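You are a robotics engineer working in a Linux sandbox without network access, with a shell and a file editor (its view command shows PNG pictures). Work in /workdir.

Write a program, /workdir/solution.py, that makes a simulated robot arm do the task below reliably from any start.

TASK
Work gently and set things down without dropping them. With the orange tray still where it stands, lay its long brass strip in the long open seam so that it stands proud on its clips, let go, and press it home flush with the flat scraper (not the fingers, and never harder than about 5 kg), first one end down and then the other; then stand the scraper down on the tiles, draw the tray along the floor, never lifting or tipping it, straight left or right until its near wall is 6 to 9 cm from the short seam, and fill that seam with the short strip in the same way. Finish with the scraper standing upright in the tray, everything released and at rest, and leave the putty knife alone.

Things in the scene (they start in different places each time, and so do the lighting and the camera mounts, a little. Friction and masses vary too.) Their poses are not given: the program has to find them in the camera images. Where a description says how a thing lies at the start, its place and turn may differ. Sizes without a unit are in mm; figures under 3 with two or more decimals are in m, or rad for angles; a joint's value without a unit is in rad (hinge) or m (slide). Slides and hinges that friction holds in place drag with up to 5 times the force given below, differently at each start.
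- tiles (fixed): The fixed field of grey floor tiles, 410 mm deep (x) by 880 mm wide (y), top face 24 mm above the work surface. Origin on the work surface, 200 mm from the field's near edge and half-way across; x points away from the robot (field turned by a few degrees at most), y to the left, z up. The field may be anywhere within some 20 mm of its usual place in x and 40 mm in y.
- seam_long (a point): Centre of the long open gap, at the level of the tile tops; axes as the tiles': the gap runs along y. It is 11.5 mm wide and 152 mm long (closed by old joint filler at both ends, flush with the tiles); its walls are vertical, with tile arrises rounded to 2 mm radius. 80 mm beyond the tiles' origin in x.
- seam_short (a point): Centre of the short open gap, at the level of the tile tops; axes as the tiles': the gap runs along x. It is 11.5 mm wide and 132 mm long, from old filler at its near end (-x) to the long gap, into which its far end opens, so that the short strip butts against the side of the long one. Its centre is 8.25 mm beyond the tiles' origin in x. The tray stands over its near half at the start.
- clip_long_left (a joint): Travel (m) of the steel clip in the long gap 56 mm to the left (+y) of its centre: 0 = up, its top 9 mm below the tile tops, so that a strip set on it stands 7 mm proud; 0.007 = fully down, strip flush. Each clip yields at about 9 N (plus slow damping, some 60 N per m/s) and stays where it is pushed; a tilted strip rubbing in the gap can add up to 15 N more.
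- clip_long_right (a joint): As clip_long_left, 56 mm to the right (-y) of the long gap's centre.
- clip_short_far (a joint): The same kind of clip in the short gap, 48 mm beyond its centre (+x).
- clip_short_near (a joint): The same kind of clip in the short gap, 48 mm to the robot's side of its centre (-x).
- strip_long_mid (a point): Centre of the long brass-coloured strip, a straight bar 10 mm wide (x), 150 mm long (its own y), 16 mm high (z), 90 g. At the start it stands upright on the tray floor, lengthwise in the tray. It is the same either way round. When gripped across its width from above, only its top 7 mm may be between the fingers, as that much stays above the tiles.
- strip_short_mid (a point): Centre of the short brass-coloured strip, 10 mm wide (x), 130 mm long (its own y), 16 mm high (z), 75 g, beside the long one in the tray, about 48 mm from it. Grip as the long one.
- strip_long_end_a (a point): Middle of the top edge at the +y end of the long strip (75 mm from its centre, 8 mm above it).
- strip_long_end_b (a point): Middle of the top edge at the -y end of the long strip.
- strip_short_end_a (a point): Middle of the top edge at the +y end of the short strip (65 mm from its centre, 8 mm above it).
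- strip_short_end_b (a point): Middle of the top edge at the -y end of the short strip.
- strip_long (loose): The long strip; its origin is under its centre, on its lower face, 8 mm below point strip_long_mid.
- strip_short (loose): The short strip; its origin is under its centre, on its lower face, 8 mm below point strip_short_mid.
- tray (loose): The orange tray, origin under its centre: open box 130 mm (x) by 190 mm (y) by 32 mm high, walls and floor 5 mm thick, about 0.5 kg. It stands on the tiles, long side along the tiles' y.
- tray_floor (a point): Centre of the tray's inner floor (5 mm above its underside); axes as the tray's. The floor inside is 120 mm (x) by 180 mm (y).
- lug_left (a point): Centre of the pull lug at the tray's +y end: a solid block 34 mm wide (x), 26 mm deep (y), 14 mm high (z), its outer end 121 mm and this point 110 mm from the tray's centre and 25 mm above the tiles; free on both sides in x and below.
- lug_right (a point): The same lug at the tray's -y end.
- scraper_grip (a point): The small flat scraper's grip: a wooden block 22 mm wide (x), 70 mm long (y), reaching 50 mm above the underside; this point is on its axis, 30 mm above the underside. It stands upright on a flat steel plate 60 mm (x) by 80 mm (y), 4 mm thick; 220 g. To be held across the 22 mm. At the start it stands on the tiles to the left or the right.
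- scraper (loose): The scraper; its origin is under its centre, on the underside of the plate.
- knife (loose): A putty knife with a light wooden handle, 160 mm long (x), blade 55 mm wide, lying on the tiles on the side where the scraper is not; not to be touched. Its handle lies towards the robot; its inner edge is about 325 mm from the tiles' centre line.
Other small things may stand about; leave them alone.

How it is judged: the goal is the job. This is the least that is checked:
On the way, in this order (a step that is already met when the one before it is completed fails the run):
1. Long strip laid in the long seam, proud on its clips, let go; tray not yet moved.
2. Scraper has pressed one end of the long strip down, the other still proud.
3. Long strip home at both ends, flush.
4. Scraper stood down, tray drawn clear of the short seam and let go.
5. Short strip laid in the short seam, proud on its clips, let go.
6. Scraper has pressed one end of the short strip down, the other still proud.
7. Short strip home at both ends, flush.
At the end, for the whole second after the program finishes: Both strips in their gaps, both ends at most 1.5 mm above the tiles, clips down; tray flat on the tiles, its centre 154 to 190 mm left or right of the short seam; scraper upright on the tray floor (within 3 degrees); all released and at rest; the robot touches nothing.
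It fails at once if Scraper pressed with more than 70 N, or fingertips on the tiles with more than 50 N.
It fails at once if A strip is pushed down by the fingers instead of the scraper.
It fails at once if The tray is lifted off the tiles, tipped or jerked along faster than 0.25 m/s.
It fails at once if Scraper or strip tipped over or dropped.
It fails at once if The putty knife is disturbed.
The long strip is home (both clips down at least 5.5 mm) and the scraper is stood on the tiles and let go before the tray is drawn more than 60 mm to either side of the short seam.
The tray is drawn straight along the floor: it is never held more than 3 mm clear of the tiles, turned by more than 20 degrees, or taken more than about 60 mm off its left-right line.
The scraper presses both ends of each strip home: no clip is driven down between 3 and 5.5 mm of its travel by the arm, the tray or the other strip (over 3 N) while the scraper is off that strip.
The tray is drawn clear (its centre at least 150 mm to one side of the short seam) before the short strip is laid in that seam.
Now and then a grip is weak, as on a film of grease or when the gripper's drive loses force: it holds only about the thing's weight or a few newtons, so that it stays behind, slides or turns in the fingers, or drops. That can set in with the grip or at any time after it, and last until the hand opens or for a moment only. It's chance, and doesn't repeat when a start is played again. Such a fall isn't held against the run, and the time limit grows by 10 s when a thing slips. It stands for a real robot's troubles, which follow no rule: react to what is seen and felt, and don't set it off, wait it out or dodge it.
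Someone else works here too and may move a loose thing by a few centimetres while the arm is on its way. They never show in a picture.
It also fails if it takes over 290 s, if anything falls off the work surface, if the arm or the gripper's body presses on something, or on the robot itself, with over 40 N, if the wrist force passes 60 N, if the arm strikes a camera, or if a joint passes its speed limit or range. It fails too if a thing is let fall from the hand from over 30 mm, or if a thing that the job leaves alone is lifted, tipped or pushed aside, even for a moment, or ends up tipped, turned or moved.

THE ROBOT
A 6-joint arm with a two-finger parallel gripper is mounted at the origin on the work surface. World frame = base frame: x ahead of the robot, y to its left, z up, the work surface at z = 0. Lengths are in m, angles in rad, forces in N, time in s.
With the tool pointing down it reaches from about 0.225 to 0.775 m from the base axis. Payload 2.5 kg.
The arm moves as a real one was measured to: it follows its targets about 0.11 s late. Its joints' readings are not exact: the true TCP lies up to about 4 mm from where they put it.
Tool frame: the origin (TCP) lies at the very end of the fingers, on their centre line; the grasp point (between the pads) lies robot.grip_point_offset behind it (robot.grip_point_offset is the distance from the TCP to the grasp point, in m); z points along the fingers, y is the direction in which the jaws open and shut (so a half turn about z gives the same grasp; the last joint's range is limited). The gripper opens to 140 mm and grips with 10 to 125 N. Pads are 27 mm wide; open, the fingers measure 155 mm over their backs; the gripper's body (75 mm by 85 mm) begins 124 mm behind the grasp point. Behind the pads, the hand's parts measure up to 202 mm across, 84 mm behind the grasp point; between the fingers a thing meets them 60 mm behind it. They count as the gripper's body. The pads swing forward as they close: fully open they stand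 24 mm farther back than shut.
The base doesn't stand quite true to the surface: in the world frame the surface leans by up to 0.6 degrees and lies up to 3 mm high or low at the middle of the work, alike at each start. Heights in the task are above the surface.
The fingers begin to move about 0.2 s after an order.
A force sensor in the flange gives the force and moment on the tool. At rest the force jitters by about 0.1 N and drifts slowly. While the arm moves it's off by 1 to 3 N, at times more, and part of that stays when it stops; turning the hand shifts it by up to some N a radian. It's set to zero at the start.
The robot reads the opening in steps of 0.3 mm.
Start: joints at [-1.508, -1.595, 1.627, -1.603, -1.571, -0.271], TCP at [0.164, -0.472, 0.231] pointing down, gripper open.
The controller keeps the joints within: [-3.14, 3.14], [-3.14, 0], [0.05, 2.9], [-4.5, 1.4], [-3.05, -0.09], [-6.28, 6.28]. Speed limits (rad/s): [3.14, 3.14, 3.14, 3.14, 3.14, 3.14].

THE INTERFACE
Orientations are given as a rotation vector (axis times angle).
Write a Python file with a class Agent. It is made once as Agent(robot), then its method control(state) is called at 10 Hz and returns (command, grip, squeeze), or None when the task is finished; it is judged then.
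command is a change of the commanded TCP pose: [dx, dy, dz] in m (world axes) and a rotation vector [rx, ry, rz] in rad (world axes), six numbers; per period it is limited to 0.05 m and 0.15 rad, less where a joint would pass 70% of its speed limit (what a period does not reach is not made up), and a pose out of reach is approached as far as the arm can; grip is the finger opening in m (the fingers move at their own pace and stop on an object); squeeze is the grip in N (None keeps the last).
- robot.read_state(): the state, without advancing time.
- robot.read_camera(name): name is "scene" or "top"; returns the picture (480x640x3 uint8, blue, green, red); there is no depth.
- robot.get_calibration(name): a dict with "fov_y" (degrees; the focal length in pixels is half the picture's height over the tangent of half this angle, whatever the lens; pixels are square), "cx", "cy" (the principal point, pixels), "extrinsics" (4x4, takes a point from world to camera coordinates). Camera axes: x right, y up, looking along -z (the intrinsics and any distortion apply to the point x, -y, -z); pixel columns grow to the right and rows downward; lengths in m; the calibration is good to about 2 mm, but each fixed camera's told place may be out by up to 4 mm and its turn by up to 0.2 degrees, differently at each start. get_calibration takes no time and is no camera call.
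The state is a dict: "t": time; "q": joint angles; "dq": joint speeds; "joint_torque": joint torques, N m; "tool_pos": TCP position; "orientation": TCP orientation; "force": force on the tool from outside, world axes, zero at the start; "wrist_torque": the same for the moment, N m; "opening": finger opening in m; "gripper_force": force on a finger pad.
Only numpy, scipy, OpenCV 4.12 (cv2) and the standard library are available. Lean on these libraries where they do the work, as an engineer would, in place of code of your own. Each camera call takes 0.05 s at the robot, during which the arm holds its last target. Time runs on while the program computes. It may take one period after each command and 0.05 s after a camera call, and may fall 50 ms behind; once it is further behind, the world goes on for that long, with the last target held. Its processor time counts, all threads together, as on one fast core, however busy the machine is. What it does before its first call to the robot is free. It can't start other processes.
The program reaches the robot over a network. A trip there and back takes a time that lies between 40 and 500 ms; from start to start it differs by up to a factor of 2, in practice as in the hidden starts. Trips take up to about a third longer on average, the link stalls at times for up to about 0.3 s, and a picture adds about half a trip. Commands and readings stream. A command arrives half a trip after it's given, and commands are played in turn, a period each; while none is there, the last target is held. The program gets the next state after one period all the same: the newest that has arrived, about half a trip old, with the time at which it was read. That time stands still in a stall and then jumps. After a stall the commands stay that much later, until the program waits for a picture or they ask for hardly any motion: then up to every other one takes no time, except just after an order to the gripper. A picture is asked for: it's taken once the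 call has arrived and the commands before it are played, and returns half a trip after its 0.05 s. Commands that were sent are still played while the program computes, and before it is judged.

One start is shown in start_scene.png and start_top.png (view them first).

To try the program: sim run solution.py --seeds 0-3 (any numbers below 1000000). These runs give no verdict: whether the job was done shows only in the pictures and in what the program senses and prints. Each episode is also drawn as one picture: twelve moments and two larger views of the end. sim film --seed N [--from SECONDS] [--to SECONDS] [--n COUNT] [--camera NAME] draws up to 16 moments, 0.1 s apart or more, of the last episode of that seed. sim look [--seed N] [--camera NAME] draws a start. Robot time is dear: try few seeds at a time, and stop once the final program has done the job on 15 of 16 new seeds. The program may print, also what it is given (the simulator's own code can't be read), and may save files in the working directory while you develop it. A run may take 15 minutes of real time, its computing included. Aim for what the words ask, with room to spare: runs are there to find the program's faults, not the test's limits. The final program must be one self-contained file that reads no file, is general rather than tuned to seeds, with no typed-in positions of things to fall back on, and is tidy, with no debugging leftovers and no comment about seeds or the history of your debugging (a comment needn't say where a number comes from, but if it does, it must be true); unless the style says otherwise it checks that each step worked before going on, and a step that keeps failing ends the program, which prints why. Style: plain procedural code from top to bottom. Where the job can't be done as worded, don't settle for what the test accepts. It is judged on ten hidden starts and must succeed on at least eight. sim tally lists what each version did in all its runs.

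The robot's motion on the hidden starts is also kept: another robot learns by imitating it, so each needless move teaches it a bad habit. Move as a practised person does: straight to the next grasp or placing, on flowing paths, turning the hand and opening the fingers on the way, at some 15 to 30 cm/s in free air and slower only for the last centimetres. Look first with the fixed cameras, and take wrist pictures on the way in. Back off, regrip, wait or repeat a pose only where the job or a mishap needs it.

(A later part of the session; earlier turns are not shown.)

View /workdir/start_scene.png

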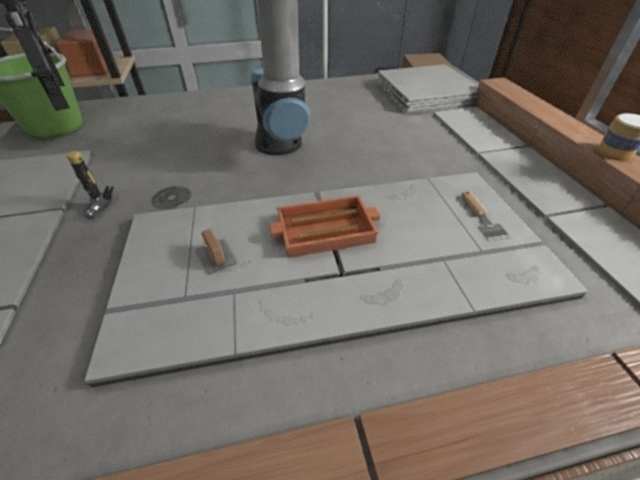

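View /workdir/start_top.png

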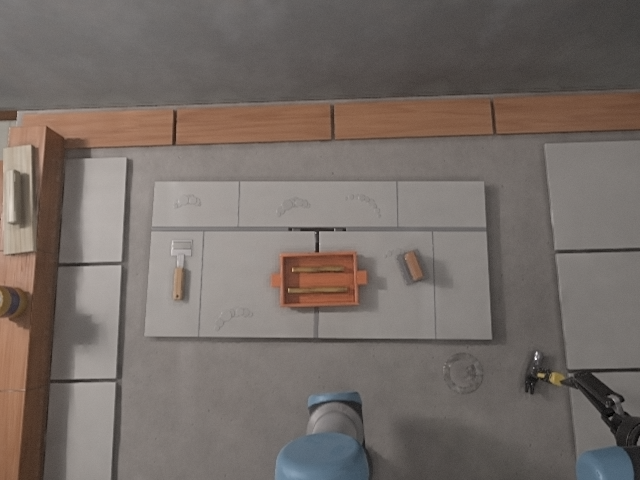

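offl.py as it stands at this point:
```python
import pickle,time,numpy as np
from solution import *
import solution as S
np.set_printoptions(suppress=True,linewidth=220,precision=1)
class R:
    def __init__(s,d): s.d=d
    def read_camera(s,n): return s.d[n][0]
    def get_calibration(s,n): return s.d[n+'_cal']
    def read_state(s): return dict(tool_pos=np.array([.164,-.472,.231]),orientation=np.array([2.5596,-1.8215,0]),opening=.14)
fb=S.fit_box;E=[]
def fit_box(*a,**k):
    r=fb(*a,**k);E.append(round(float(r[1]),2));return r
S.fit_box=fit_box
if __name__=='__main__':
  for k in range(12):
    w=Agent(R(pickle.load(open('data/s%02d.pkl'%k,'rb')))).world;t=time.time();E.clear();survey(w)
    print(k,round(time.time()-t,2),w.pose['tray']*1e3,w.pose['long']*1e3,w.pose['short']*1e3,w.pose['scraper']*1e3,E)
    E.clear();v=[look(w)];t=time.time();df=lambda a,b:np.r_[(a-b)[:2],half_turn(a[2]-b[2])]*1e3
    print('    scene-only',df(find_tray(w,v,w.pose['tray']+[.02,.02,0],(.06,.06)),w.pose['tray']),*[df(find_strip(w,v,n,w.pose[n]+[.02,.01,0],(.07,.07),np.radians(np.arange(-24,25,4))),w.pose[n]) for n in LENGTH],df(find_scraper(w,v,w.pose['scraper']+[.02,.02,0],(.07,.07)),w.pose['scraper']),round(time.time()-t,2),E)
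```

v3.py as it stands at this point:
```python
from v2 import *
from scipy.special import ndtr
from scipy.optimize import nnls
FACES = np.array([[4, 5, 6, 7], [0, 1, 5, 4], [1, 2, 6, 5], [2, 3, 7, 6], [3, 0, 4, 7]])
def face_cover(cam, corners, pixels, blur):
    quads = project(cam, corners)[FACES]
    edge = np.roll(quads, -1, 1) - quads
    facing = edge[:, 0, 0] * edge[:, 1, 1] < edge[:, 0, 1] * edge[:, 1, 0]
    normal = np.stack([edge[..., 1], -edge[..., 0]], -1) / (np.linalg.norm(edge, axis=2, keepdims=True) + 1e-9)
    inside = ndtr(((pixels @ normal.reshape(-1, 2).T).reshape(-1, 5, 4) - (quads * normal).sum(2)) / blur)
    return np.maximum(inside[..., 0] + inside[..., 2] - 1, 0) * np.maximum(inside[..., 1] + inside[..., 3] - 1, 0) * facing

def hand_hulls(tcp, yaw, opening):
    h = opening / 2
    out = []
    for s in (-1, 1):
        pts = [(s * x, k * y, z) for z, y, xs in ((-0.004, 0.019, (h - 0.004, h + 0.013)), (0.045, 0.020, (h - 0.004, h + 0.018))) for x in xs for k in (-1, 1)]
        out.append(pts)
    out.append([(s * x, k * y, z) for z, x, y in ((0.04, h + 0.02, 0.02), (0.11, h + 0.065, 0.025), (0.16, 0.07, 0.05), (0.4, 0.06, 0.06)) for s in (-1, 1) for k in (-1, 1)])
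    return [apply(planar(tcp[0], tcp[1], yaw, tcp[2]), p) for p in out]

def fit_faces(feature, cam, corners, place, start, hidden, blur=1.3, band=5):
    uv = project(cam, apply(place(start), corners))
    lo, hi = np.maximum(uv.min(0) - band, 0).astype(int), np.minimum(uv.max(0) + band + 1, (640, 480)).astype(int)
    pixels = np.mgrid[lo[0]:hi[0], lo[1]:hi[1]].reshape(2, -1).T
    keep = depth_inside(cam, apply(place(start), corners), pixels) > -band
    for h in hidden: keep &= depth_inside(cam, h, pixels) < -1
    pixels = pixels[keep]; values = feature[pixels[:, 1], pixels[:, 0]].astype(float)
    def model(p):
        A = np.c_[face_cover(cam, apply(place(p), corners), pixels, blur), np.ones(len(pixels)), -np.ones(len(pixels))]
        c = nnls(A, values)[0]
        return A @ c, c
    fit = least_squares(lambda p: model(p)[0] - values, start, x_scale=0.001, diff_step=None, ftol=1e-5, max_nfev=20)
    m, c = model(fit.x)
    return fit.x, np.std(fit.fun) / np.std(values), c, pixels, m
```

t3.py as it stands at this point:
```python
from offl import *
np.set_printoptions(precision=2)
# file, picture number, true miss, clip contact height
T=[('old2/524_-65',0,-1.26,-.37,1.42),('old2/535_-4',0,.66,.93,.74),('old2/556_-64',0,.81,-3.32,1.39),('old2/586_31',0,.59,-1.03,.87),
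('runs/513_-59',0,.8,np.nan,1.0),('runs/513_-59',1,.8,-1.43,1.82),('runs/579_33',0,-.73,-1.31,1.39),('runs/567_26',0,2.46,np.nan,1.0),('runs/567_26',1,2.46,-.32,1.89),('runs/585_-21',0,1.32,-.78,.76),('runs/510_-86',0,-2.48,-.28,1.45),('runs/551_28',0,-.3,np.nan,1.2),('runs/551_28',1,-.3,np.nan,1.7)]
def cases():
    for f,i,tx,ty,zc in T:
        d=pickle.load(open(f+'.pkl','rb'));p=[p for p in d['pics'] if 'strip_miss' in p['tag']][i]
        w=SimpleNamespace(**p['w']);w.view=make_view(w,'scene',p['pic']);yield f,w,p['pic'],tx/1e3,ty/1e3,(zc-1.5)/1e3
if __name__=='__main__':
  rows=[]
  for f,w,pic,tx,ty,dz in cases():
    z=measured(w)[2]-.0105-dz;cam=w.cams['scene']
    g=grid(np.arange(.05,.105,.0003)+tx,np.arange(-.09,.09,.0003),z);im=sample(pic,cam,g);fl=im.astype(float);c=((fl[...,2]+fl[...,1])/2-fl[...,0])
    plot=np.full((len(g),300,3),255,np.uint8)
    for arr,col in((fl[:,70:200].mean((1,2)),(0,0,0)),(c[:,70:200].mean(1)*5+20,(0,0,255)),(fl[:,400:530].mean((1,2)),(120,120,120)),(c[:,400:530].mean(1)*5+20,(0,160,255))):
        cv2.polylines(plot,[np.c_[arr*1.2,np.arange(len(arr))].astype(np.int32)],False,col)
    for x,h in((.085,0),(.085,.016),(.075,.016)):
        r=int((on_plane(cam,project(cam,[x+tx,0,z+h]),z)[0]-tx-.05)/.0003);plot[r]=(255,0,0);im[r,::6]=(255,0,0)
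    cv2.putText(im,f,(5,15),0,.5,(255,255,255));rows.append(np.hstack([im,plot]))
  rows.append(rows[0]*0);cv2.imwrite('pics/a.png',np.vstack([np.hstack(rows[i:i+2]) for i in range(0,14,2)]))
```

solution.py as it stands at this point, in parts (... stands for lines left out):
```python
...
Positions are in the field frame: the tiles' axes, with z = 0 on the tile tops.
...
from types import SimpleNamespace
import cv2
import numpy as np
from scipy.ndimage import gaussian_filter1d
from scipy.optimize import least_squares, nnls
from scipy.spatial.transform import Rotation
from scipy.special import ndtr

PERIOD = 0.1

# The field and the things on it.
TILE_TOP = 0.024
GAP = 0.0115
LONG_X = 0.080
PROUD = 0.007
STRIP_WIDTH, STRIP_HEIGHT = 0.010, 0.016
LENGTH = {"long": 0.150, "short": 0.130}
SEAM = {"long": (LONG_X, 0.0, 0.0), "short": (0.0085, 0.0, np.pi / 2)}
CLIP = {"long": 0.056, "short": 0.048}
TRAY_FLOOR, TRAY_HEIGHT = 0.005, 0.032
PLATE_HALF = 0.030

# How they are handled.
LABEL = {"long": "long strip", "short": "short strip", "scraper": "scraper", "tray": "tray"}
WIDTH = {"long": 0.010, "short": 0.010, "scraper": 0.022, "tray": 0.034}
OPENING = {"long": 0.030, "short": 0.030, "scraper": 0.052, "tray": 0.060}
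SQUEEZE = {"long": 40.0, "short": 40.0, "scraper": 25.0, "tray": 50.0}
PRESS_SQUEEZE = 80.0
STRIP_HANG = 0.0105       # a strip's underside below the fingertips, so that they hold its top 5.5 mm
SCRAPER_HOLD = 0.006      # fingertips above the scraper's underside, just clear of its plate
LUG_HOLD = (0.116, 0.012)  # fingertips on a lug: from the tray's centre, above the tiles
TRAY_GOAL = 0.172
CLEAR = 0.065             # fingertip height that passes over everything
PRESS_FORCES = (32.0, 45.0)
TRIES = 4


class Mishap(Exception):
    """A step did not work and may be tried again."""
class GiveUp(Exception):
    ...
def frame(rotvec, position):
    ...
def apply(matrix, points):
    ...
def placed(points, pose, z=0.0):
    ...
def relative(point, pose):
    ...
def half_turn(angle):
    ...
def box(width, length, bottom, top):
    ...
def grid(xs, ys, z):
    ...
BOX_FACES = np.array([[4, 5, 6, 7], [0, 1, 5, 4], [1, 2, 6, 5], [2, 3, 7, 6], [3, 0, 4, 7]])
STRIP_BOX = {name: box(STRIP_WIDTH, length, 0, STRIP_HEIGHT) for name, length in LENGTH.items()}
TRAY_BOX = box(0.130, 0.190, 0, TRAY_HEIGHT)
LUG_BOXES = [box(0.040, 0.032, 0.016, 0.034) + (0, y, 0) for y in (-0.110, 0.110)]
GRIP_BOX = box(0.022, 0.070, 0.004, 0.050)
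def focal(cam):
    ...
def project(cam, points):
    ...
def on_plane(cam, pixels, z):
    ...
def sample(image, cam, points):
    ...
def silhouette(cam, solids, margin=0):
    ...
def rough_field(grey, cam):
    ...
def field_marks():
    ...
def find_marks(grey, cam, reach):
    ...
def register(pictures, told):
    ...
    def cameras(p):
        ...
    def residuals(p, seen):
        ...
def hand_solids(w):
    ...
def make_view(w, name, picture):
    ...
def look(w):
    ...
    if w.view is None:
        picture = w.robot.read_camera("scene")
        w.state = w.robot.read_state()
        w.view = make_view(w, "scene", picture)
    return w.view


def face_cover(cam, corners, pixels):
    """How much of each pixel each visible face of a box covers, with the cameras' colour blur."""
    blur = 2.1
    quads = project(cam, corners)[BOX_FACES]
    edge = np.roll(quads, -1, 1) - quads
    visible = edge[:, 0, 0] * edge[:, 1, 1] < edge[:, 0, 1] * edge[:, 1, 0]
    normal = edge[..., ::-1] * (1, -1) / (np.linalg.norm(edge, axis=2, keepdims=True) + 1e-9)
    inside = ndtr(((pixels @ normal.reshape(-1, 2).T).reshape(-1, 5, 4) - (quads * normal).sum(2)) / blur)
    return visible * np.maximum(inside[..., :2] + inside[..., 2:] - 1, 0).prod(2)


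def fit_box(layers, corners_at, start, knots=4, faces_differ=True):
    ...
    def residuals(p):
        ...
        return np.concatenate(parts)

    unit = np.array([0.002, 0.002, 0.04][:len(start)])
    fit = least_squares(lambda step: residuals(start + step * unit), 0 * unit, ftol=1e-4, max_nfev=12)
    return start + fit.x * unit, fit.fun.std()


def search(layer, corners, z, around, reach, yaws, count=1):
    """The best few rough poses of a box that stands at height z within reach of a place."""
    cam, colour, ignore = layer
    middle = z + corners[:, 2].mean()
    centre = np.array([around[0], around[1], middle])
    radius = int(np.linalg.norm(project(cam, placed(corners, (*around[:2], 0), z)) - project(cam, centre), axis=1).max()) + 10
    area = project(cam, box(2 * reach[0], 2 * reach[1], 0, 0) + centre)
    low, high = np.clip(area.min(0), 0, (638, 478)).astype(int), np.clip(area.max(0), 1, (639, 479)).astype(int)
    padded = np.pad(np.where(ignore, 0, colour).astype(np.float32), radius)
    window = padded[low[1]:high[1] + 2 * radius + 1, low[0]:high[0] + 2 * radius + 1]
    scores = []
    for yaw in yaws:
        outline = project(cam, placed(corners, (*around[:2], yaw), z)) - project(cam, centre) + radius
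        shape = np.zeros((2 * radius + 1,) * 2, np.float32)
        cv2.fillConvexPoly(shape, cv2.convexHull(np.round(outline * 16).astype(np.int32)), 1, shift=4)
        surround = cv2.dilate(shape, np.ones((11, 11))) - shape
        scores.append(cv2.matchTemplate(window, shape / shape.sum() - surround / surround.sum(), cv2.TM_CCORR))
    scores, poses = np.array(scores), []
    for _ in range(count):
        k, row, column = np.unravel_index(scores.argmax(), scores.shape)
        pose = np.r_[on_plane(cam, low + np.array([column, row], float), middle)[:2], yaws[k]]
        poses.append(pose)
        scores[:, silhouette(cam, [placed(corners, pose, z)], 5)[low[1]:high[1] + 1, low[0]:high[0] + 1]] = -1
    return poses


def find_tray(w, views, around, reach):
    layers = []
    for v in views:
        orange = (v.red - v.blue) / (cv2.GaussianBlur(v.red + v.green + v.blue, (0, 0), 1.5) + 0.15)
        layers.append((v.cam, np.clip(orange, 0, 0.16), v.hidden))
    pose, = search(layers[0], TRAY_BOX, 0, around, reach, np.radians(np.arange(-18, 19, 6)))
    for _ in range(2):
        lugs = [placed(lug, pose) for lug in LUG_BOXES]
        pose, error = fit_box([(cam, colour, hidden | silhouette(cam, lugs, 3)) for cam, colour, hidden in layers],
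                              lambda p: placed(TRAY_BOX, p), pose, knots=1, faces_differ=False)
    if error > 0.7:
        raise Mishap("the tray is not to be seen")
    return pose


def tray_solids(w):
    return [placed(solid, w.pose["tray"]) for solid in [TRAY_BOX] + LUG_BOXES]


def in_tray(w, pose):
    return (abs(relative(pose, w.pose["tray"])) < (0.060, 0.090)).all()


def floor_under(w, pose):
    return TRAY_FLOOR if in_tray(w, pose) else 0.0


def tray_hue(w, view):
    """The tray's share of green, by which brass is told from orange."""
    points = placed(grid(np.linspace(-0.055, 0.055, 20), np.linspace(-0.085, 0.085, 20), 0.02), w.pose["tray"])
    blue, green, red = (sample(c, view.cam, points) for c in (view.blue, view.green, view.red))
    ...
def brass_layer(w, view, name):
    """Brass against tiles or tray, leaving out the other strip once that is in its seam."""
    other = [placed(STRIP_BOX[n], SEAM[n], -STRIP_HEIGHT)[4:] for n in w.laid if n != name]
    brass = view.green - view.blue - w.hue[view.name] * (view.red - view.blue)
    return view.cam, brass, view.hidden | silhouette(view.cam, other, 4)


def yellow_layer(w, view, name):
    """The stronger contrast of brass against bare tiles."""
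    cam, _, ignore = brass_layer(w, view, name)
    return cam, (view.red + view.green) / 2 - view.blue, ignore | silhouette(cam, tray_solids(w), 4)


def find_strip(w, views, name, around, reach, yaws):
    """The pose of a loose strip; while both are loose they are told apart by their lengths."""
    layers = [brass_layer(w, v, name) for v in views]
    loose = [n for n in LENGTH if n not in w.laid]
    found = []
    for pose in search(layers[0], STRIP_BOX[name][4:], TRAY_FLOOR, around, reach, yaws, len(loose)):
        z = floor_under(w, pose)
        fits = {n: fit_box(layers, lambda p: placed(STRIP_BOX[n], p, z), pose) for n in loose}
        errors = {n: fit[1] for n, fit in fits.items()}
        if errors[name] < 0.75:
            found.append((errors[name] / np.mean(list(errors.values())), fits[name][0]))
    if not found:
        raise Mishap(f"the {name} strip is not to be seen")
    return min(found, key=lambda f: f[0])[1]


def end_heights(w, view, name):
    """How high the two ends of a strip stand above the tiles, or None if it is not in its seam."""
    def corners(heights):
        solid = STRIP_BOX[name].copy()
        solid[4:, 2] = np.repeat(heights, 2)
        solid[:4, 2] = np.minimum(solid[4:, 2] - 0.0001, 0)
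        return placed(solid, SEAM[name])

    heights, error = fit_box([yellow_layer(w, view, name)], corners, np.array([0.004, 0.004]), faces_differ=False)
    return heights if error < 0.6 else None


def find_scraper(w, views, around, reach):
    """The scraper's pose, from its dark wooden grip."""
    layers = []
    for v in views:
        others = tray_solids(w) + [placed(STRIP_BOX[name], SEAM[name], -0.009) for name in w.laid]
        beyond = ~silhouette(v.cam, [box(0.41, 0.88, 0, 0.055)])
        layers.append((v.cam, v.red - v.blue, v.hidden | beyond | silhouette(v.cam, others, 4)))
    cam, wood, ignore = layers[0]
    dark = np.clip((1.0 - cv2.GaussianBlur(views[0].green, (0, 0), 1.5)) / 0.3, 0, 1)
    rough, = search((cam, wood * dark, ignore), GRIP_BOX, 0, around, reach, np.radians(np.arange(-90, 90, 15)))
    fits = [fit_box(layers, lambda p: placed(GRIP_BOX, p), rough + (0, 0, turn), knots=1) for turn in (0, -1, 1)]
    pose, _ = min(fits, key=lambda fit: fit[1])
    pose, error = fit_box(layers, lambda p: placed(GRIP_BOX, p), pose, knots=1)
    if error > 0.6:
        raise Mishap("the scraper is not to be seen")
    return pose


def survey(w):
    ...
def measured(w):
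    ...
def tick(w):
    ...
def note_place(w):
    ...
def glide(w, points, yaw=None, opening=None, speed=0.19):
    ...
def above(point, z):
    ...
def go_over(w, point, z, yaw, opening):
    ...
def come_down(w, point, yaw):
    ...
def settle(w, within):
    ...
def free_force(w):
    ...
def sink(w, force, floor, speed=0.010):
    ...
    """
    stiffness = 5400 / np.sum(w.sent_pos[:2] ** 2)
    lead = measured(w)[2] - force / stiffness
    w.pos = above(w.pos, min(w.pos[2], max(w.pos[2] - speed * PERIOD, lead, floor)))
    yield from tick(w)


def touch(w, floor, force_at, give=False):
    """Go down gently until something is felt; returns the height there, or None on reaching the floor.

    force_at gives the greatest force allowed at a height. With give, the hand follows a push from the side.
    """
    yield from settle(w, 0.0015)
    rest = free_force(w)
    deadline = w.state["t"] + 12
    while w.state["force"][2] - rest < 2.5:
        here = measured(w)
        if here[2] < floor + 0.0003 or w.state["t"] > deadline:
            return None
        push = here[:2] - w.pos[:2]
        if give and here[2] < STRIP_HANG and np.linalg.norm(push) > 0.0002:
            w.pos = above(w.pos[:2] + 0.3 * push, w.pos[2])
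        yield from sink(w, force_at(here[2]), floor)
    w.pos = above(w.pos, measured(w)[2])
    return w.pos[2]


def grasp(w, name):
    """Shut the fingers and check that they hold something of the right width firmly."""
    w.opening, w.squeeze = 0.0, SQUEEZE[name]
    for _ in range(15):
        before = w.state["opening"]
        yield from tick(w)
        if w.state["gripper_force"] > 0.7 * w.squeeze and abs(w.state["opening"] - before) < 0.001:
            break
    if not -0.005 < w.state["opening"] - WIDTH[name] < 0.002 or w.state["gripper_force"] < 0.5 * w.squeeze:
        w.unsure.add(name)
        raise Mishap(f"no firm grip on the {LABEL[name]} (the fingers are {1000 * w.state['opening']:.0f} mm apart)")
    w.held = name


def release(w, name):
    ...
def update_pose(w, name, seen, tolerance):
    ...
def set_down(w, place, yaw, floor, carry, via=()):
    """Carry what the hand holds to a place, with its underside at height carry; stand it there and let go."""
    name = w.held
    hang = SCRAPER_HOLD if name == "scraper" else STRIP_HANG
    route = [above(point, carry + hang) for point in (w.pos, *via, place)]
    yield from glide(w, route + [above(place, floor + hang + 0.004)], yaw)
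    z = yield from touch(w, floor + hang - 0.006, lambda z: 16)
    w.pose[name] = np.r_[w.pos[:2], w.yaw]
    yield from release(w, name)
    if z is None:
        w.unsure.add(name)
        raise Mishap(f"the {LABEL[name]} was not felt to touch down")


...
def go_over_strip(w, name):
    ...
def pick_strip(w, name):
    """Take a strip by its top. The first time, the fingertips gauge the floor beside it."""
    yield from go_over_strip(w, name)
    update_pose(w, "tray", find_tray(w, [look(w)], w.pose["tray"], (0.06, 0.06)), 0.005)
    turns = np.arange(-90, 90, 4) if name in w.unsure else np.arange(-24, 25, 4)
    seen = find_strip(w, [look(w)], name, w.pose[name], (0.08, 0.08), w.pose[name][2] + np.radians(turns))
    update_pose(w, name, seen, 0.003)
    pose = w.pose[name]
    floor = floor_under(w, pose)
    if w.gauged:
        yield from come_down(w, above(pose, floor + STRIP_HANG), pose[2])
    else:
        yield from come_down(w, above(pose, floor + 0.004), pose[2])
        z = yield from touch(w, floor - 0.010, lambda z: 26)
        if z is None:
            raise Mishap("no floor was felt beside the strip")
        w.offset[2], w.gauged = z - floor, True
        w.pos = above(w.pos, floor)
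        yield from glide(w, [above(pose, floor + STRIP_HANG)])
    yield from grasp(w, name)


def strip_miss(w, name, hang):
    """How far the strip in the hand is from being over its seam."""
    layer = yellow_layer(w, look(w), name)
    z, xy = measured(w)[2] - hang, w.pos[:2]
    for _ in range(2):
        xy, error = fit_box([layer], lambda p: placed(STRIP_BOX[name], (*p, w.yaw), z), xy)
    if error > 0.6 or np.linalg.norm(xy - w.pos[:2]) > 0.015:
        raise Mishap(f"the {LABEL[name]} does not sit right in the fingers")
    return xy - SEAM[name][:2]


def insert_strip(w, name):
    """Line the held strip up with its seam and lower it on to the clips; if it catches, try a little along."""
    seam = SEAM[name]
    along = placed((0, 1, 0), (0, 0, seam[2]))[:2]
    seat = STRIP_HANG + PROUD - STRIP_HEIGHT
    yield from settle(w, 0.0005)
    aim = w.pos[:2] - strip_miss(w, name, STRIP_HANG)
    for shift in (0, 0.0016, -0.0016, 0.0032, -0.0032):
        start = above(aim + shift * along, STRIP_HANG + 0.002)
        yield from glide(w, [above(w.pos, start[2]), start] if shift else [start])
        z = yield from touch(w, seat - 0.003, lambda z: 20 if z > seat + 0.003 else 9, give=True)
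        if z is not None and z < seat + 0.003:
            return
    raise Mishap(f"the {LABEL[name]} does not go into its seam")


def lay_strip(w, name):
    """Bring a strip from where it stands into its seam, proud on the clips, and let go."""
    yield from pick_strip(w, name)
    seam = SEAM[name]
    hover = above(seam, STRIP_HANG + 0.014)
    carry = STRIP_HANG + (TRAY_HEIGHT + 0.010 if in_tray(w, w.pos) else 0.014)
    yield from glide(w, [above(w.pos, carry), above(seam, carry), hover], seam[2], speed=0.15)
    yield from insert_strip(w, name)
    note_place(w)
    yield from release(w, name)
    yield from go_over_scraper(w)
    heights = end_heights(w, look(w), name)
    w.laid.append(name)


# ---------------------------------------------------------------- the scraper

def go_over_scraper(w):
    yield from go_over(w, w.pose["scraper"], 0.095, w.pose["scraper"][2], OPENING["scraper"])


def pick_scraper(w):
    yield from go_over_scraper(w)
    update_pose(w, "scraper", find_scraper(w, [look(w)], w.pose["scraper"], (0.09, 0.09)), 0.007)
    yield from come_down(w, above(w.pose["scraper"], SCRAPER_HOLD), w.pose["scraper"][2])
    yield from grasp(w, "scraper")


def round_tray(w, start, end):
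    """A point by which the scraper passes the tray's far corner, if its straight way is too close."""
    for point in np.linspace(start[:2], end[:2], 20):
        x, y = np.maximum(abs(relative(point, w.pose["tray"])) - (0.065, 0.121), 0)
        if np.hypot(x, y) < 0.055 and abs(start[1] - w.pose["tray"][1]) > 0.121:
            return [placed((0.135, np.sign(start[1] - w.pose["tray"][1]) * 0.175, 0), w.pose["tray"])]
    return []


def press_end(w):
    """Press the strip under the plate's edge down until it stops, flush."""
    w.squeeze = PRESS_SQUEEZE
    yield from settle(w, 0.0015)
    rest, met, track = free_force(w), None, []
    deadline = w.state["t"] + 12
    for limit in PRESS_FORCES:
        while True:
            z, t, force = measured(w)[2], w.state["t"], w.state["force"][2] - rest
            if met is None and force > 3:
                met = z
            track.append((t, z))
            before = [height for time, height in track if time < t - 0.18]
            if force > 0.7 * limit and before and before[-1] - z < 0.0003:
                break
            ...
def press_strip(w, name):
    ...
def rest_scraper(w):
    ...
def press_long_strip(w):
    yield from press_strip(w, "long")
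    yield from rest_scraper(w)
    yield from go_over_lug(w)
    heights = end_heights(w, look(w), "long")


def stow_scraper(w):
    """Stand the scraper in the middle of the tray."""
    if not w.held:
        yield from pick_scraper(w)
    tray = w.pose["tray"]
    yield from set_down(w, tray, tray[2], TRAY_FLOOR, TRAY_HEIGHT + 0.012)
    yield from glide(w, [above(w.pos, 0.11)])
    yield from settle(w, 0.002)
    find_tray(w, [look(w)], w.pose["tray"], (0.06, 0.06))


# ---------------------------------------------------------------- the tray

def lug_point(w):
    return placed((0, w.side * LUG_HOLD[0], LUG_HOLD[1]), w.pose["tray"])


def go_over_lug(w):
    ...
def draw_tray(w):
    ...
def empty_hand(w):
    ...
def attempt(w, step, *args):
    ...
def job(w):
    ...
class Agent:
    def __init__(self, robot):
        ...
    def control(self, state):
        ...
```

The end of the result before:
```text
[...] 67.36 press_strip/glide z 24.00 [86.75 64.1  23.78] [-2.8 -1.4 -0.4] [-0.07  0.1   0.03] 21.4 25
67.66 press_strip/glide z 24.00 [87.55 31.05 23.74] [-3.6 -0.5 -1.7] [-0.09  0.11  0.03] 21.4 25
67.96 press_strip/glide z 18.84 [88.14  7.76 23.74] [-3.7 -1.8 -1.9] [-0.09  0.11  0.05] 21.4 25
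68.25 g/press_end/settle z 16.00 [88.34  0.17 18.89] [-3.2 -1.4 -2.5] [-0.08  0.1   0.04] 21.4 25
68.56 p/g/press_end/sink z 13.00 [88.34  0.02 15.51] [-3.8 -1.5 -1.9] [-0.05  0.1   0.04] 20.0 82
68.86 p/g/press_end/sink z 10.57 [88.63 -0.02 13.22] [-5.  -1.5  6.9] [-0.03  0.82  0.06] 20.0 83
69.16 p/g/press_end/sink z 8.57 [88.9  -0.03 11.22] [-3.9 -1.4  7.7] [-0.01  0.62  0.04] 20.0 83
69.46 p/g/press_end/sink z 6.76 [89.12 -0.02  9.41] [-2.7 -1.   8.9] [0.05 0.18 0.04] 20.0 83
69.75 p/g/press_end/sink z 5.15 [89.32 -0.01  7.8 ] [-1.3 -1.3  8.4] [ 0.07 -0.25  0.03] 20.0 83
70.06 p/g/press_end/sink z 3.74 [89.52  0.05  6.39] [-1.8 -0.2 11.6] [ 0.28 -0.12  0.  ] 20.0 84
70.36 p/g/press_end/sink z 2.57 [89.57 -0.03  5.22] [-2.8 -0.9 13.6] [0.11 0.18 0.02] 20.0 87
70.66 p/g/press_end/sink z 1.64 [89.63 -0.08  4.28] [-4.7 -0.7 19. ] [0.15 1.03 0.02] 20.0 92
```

```bash
cd /workdir; python3 - <<'E'
s=open('solution.py').read()
def rep(a,b):
    global s
    assert s.count(a)==1,(s.count(a),a); s=s.replace(a,b)
def between(a,b,new):
    global s
    i=s.index(a);j=s.index(b,i);s=s[:i]+new+s[j:]
rep("GAP = 0.0115\n","GAP = 0.0115\n")
rep("PERIOD = 0.1\n","PERIOD = 0.1\nCOLOUR_BLUR = 2.0         # pixels; the cameras show colour less sharply than brightness\nSENSOR_LEVER = 0.296      # from the force sensor to the fingertips\n")
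between('def face_cover','def search','''def face_cover(cam, corners, pixels, blur):
    """How much of each pixel each visible face of a box covers; the top face comes first."""
    quads = project(cam, corners)[BOX_FACES]
    edge = np.roll(quads, -1, 1) - quads
    visible = edge[:, 0, 0] * edge[:, 1, 1] < edge[:, 0, 1] * edge[:, 1, 0]
    normal = edge[..., ::-1] * (1, -1) / (np.linalg.norm(edge, axis=2, keepdims=True) + 1e-9)
    inside = ndtr(((pixels @ normal.reshape(-1, 2).T).reshape(-1, 5, 4) - (quads * normal).sum(2)) / blur)
    return visible * np.maximum(inside[..., :2] + inside[..., 2:] - 1, 0).prod(2)


def fit_box(layers, corners_at, start, knots=1, top_differs=True):
    """Fit the parameters of a box's place to some layers: camera, colour map, pixels to ignore, brightness.

    The box's colour is left free at a few knots along its length. Where a layer has a brightness, the
    colour is taken to follow it, so that shading on the box does not pull the fit.
    Returns the parameters and the share of the colour's spread that they leave unexplained.
    """
    patches = []
    for cam, colour, ignore, brightness in layers:
        near = silhouette(cam, [corners_at(start)], 6)
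        if np.count_nonzero(near & ~ignore) < 40:
            continue
        left, top, width, height = cv2.boundingRect(near.astype(np.uint8))
        window = np.s_[top:top + height, left:left + width]
        used = (near & ~ignore)[window].ravel()
        pixels = np.mgrid[window][::-1].reshape(2, -1).T
        values = colour[window].ravel().astype(float)
        if brightness is None:
            chosen = np.flatnonzero(used)[::1 + used.sum() // 1500]
            pixels, values, shading = pixels[chosen], values[chosen], None
        else:
            values, shading = values[used], brightness[window]
        a, b = project(cam, corners_at(start)[[4, 7]])
        along = np.clip((pixels - a) @ (b - a) / np.sum((b - a) ** 2), 0, 1)
        blend = np.maximum(1 - abs(along[:, None] * (knots - 1) - np.arange(knots)), 0)
        patches.append((cam, pixels, blend, shading, used, (values - values.mean()) / (values.std() + 1e-6)))
    if not patches:
        return start, 1.0
    unit = np.array([0.002, 0.002, 0.04][:len(start)])

    def residuals(step):
        parts = []
        for cam, pixels, blend, shading, used, values in patches:
            cover = face_cover(cam, corners_at(start + step * unit), pixels, COLOUR_BLUR if shading is None else 0.6)
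            groups = np.hsplit(cover, [1]) if top_differs else [cover]
            basis = np.hstack([group.sum(1, keepdims=True) * blend for group in groups])
            if shading is not None:
                sharp = basis.reshape(*shading.shape, -1) * shading[..., None]
                basis = cv2.GaussianBlur(sharp, (0, 0), COLOUR_BLUR).reshape(basis.shape)[used]
            basis = basis - basis.mean(0)
            parts.append(basis @ nnls(basis, values)[0] - values)
        return np.concatenate(parts)

    fit = least_squares(residuals, 0 * unit, ftol=1e-4, max_nfev=12)
    return start + fit.x * unit, fit.fun.std()


''')
rep("    cam, colour, ignore = layer\n","    cam, colour, ignore, _ = layer\n")
rep("np.clip(orange, 0, 0.16), v.hidden))","np.clip(orange, 0, 0.16), v.hidden, None))")
between("        pose, error = fit_box([(cam, colour, hidden","    if error > 0.7",'''        bare = [(cam, colour, hidden | silhouette(cam, lugs, 3), None) for cam, colour, hidden, _ in layers]
        pose, error = fit_box(bare, lambda p: placed(TRAY_BOX, p), pose, top_differs=False)
''')
rep("view.hidden | silhouette(view.cam, other, 4)","view.hidden | silhouette(view.cam, other, 4), None")
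between("    cam, _, ignore = brass_layer","def find_strip",'''    cam, _, ignore, _ = brass_layer(w, view, name)
    brightness = 0.30 * view.red + 0.59 * view.green + 0.11 * view.blue
    return cam, (view.red + view.green) / 2 - view.blue, ignore | silhouette(cam, tray_solids(w), 4), brightness


''')
rep("placed(STRIP_BOX[n], p, z), pose) for","placed(STRIP_BOX[n], p, z), pose, knots=3) for")
rep("errors[name] < 0.75","errors[name] < 0.8")
rep("np.array([0.004, 0.004]), faces_differ=False)","np.full(2, 0.004), knots=2, top_differs=False)")
rep("silhouette(v.cam, others, 4)))","silhouette(v.cam, others, 4), None))")
rep("cam, wood, ignore = layers[0]","cam, wood, ignore, _ = layers[0]")
rep("(cam, wood * dark, ignore)","(cam, wood * dark, ignore, None)")
rep("(0, 0, turn), knots=1)","(0, 0, turn))")
rep("placed(GRIP_BOX, p), pose, knots=1)","placed(GRIP_BOX, p), pose)")
rep('''def floor_under(w, pose):
    return TRAY_FLOOR if in_tray(w, pose) else 0.0
''','''def at_seam(pose, name):
    return (abs(relative(pose, SEAM[name])) < (0.005, 0.020)).all() and abs(half_turn(pose[2] - SEAM[name][2])) < 0.08


def floor_under(w, pose, name):
    """The height of a loose strip's underside: in the tray, on the tiles, or with one end in its seam."""
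    if in_tray(w, pose):
        return TRAY_FLOOR
    return (PROUD - STRIP_HEIGHT) / 2 if at_seam(pose, name) else 0.0
''')
s=s.replace("floor_under(w, pose)\n","floor_under(w, pose, name)\n")
between("def touch(","def grasp(",'''def touch(w, floor, force):
    """Go down gently until something is felt; returns the height there, or None on reaching the floor."""
    yield from settle(w, 0.0015)
    rest, deadline = free_force(w), w.state["t"] + 12
    while w.state["force"][2] - rest < 2.5:
        if measured(w)[2] < floor + 0.0003 or w.state["t"] > deadline:
            return None
        yield from sink(w, force, floor)
    w.pos = above(w.pos, measured(w)[2])
    return w.pos[2]


''')
rep("lambda z: 16","16");rep("lambda z: 26","26")
between("def strip_miss","# ---------------------------------------------------------------- the scraper",'''def strip_miss(w, name, hang):
    """How far the strip in the hand, hanging so far below the fingertips, is from being over its seam."""
    layer = yellow_layer(w, look(w), name)
    z, xy = measured(w)[2] - hang, w.pos[:2]
    for _ in range(2):
        xy, error = fit_box([layer], lambda p: placed(STRIP_BOX[name], (*p, w.yaw), z), xy, knots=2, top_differs=False)
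    if error > 0.45 or np.linalg.norm(xy - w.pos[:2]) > 0.015:
        raise Mishap(f"the {LABEL[name]} does not sit right in the fingers")
    return xy - SEAM[name][:2]


def feel_in(w, hang):
    """Lower the held strip, giving way to the seam's rounded edges; returns how high its underside stops."""
    yield from settle(w, 0.0015)
    rest, rest_torque, deadline = free_force(w), np.array(w.state["wrist_torque"]), w.state["t"] + 8
    while True:
        depth = measured(w)[2] - hang
        near_clips = depth < SEAT + 0.0025
        if w.state["force"][2] - rest > (2.5 if near_clips else 7) or depth < SEAT - 0.002 or w.state["t"] > deadline:
            w.pos = above(w.pos, depth + hang)
            return depth
        push = np.cross(w.state["wrist_torque"] - rest_torque, (0, 0, -1)) @ w.field[:3, :3] / SENSOR_LEVER
        if np.linalg.norm(push) > 1:
            w.pos = above(w.pos + 0.00003 * push, w.pos[2])
        yield from sink(w, 10 if near_clips else 22, hang + SEAT - 0.003)


def insert_strip(w, name):
    """Line the held strip up with its seam and lower it on to the clips; if it catches, try close by."""
    hang = STRIP_HANG
    yield from settle(w, 0.0005)
    aim = w.pos[:2] - strip_miss(w, name, hang)
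    for across, along in ((0, 0), (0, 0.0017), (0, -0.0017), (0.002, 0), (-0.002, 0), (0, 0.0034), (0, -0.0034)):
        start = placed((across, along, hang + 0.0015), (*aim, SEAM[name][2]))
        yield from glide(w, [above(w.pos, start[2]), start] if w.pos[2] < start[2] else [start])
        depth = yield from feel_in(w, hang)
        if depth < SEAT + 0.0025:
            return
        if depth > 0.001:
            # It met the tiles early, so it has slid down in the fingers and was sighted at the wrong height.
            hang += depth
            yield from glide(w, [above(w.pos, hang + HOVER)])
            yield from settle(w, 0.0005)
            aim = w.pos[:2] - strip_miss(w, name, hang) - placed((0, 0.0017, 0), (0, 0, SEAM[name][2]))[:2]
    raise Mishap(f"the {LABEL[name]} does not go into its seam")


def is_laid(w, name):
    """Go on to the scraper, and see from there whether the strip stands on its clips."""
    yield from go_over_scraper(w)
    heights = end_heights(w, look(w), name)
    if heights is None:
        return False
    # The camera cannot tell the height of the short strip's far end, which points at it.
    return (heights if name == "long" else heights[1:]).max() < PROUD + 0.004


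def lay_strip(w, name):
    """Bring a strip from where it stands into its seam, proud on the clips, and let go."""
    if not (at_seam(w.pose[name], name) and (yield from is_laid(w, name))):
        yield from pick_strip(w, name)
        seam = SEAM[name]
        carry = STRIP_HANG + (TRAY_HEIGHT + 0.008 if in_tray(w, w.pos) else HOVER)
        route = [above(w.pos, carry), above(seam, carry), above(seam, STRIP_HANG + HOVER)]
        yield from glide(w, route, seam[2], speed=0.16)
        yield from insert_strip(w, name)
        note_place(w)
        yield from release(w, name)
        if not (yield from is_laid(w, name)):
            raise Mishap(f"the {LABEL[name]} does not stand in its seam")
    w.laid.append(name)


''')
rep("STRIP_WIDTH, STRIP_HEIGHT = 0.010, 0.016\n","STRIP_WIDTH, STRIP_HEIGHT = 0.010, 0.016\nSEAT = PROUD - STRIP_HEIGHT\n")
rep("(PROUD - STRIP_HEIGHT) / 2 if","SEAT / 2 if")
rep("SEAM[name], -0.009)","SEAM[name], SEAT)")
rep("TRAY_GOAL = 0.172\n","HOVER = 0.014             # a strip's underside above its seam while it is sighted\nTRAY_GOAL = 0.172\n")
rep('''    heights = end_heights(w, look(w), "long")
''','''    heights = end_heights(w, look(w), "long")
    if heights is None or heights.max() > 0.003:
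        raise Mishap("the long strip is not flush")
''')
between("def stow_scraper","# ---------------------------------------------------------------- the tray",'''def stow_scraper(w):
    """Stand the scraper in the middle of the tray, and leave it."""
    if not w.held:
        yield from pick_scraper(w)
    tray = w.pose["tray"]
    carry = TRAY_HEIGHT + 0.012
    yield from glide(w, [above(point, carry + SCRAPER_HOLD) for point in (w.pos, tray)], tray[2])
    update_pose(w, "tray", find_tray(w, [look(w)], tray, (0.06, 0.06)), 0.008)
    yield from set_down(w, w.pose["tray"], w.pose["tray"][2], TRAY_FLOOR, carry)
    yield from glide(w, [above(w.pos, 0.10)])


''')
open('solution.py','w').write(s)
E
cat > t5.py <<'E'
from t3 import *
TS=[('runs/513_-59',2,-.05,.22,1.69),('runs/579_33',1,-2.88,-.53,1.26),('runs/567_26',2,2.74,-1.18,1.94),('runs/585_-21',1,3.5,1.57,2.06),('runs/510_-86',1,2.52,-1.22,1.53)]
CL=list(cases());T[:]=TS;CS=list(cases())
for name,Cs in(('long',CL),('short',CS)):
    E.clear();t=time.time();print(np.array([strip_miss(w,name,.0105)-(tx,ty) for f,w,pic,tx,ty,dz in Cs]).T*1e3,E,(time.time()-t)/len(Cs))
import glob
for f in glob.glob('runs/*.pkl'):
    for p in pickle.load(open(f,'rb'))['pics']:
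        w=SimpleNamespace(**p['w']);E.clear()
        if p['tag'] in('attempt/lay_strip/look','attempt/press_long_strip/look'):
            n='short' if w.laid and 'lay' in p['tag'] else 'long';print(n,end_heights(w,make_view(w,'scene',p['pic']),n)*1e3,E,end='; ')
    print()
E
python3 t5.py; python3 offl.py | cut -c1-220 | grep scene
```

```text
[[ 0.35 -0.72  0.02  0.19 -0.84 -0.29  0.22 -0.35  0.48 -0.39  0.43 -0.44  0.06]
 [ 0.47  1.07  0.82  0.3    nan  0.06  0.43   nan  0.28 -0.27  0.27   nan   nan]] [0.1, 0.1, 0.11, 0.11, 0.1, 0.1, 0.08, 0.08, 0.09, 0.09, 0.09, 0.09, 0.08, 0.08, 0.11, 0.12, 0.12, 0.13, 0.09, 0.09, 0.09, 0.09, 0.16, 0.16, 0.16, 0.16] 0.03899735670823317
[[-0.55  0.67 -0.82  1.1   0.49]
 [-0.3  -0.22  0.69 -0.38  0.38]] [0.06, 0.06, 0.11, 0.11, 0.11, 0.11, 0.11, 0.11, 0.08, 0.08] 0.033895444869995114
long [6.28 4.84] [0.07]; long [ 0.04 -0.28] [0.09]; short [7.7  4.86] [0.09]; 
long [6.48 6.01] [0.06]; long [-0.16 -0.08] [0.05]; short [20.03  4.74] [0.09]; 
long [5.8  5.44] [0.06]; long [-0.17 -0.17] [0.07]; short [8.64 3.72] [0.09]; 
long [6.17 4.81] [0.1]; long [-0.19 -0.23] [0.14]; short [15.33  4.68] [0.12]; 
long [6.25 5.83] [0.07]; long [-0.25 -0.29] [0.07]; short [8.54 5.05] [0.09]; 

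    scene-only [-2.1 -0.3  0.3] [-0.3  0.8  3.4] [-0.3 -0.3 -6.6] [1.7 1.1 5.9] 0.27 [0.16, 0.16, 0.53, 0.56, 0.37, 0.27, 0.37, 0.28, 0.48, 0.52, 0.18, 0.12, 0.13, 0.18]
    scene-only [0.1 0.3 4.9] [-0.2  0.4 14. ] [ 0.8 -0.3  0.8] [  0.3   1.5 -33. ] 0.31 [0.25, 0.24, 0.24, 0.35, 0.58, 0.52, 0.24, 0.34, 0.58, 0.52, 0.3, 0.68, 0.3, 0.3]
    scene-only [-2.3  0.2  0.5] [-0.2 -1.  -1.7] [ 0.2 -0.9  1.1] [  2.   -0.3 -45.7] 0.29 [0.16, 0.16, 0.29, 0.37, 0.61, 0.55, 0.28, 0.34, 0.63, 0.57, 0.21, 0.18, 0.21, 0.21]
    scene-only [-1.7 -0.   0.8] [ 0.1 -1.1 -4.4] [-0.4 -0.3  1.5] [  1.7   0.4 -30.5] 0.27 [0.19, 0.19, 0.39, 0.26, 0.6, 0.6, 0.39, 0.26, 0.59, 0.6, 0.32, 0.3, 0.29, 0.32]
    scene-only [-1.8  0.5  2.1] [-0.6 -1.2  9.3] [-0.6 -1.  13.3] [  1.4  -0.4 -61.4] 0.28 [0.18, 0.18, 0.37, 0.44, 0.41, 0.25, 0.35, 0.26, 0.42, 0.48, 0.28, 0.42, 0.26, 0.27]
    scene-only [-1.6  0.6  4.9] [-0.1 -0.4  0.9] [-0.6 -0.7  5.5] [  2.4   0.6 -29.3] 0.29 [0.15, 0.14, 0.29, 0.37, 0.52, 0.47, 0.32, 0.36, 0.52, 0.47, 0.25, 0.24, 0.24, 0.25]
    scene-only [-1.9 -0.1 -3.9] [-0.2 -2.3 -0. ] [0.2 0.  3.7] [  2.3   0.5 -30.9] 0.28 [0.16, 0.15, 0.44, 0.47, 0.36, 0.27, 0.36, 0.27, 0.44, 0.47, 0.26, 0.24, 0.23, 0.26]
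    scene-only [0.2 0.  0.4] [-0.1 -0.7  7.1] [-0.2  0.7 -1.2] [ 3.   0.8 23.8] 0.27 [0.21, 0.21, 0.32, 0.2, 0.67, 0.68, 0.32, 0.2, 0.67, 0.68, 0.26, 0.22, 0.23, 0.27]
    scene-only [-2.   0.6  1. ] [-0.2 -1.7  7.7] [-0.4 -0.7 -5.5] [ -0.6  -0.1 -46.6] 0.28 [0.14, 0.14, 0.63, 0.65, 0.39, 0.31, 0.63, 0.65, 0.39, 0.31, 0.37, 0.61, 0.36, 0.36]
    scene-only [-2.   0.3 -0.9] [-0.4 -0.7 -4.9] [ 0.1 -0.8 -4. ] [-1.2 -0.7 -5.8] 0.28 [0.15, 0.15, 0.23, 0.32, 0.65, 0.62, 0.23, 0.3, 0.68, 0.66, 0.24, 0.23, 0.23, 0.24]
    scene-only [-0.5 -0.6 -2.3] [-0.1 -0.9 -3.5] [-0.6 -0.3  3.2] [ 3.1 -0.8 40.2] 0.29 [0.23, 0.24, 0.4, 0.43, 0.37, 0.23, 0.38, 0.26, 0.4, 0.43, 0.27, 0.25, 0.26, 0.28]
    scene-only [-0.8  0.1  0.3] [-0.9 -1.5 -7.1] [ 0.4 -1.1  9.4] [-0.   0.7 -5.7] 0.35 [0.19, 0.19, 0.32, 0.4, 0.6, 0.55, 0.33, 0.39, 0.6, 0.54, 0.24, 0.23, 0.23, 0.24]
```

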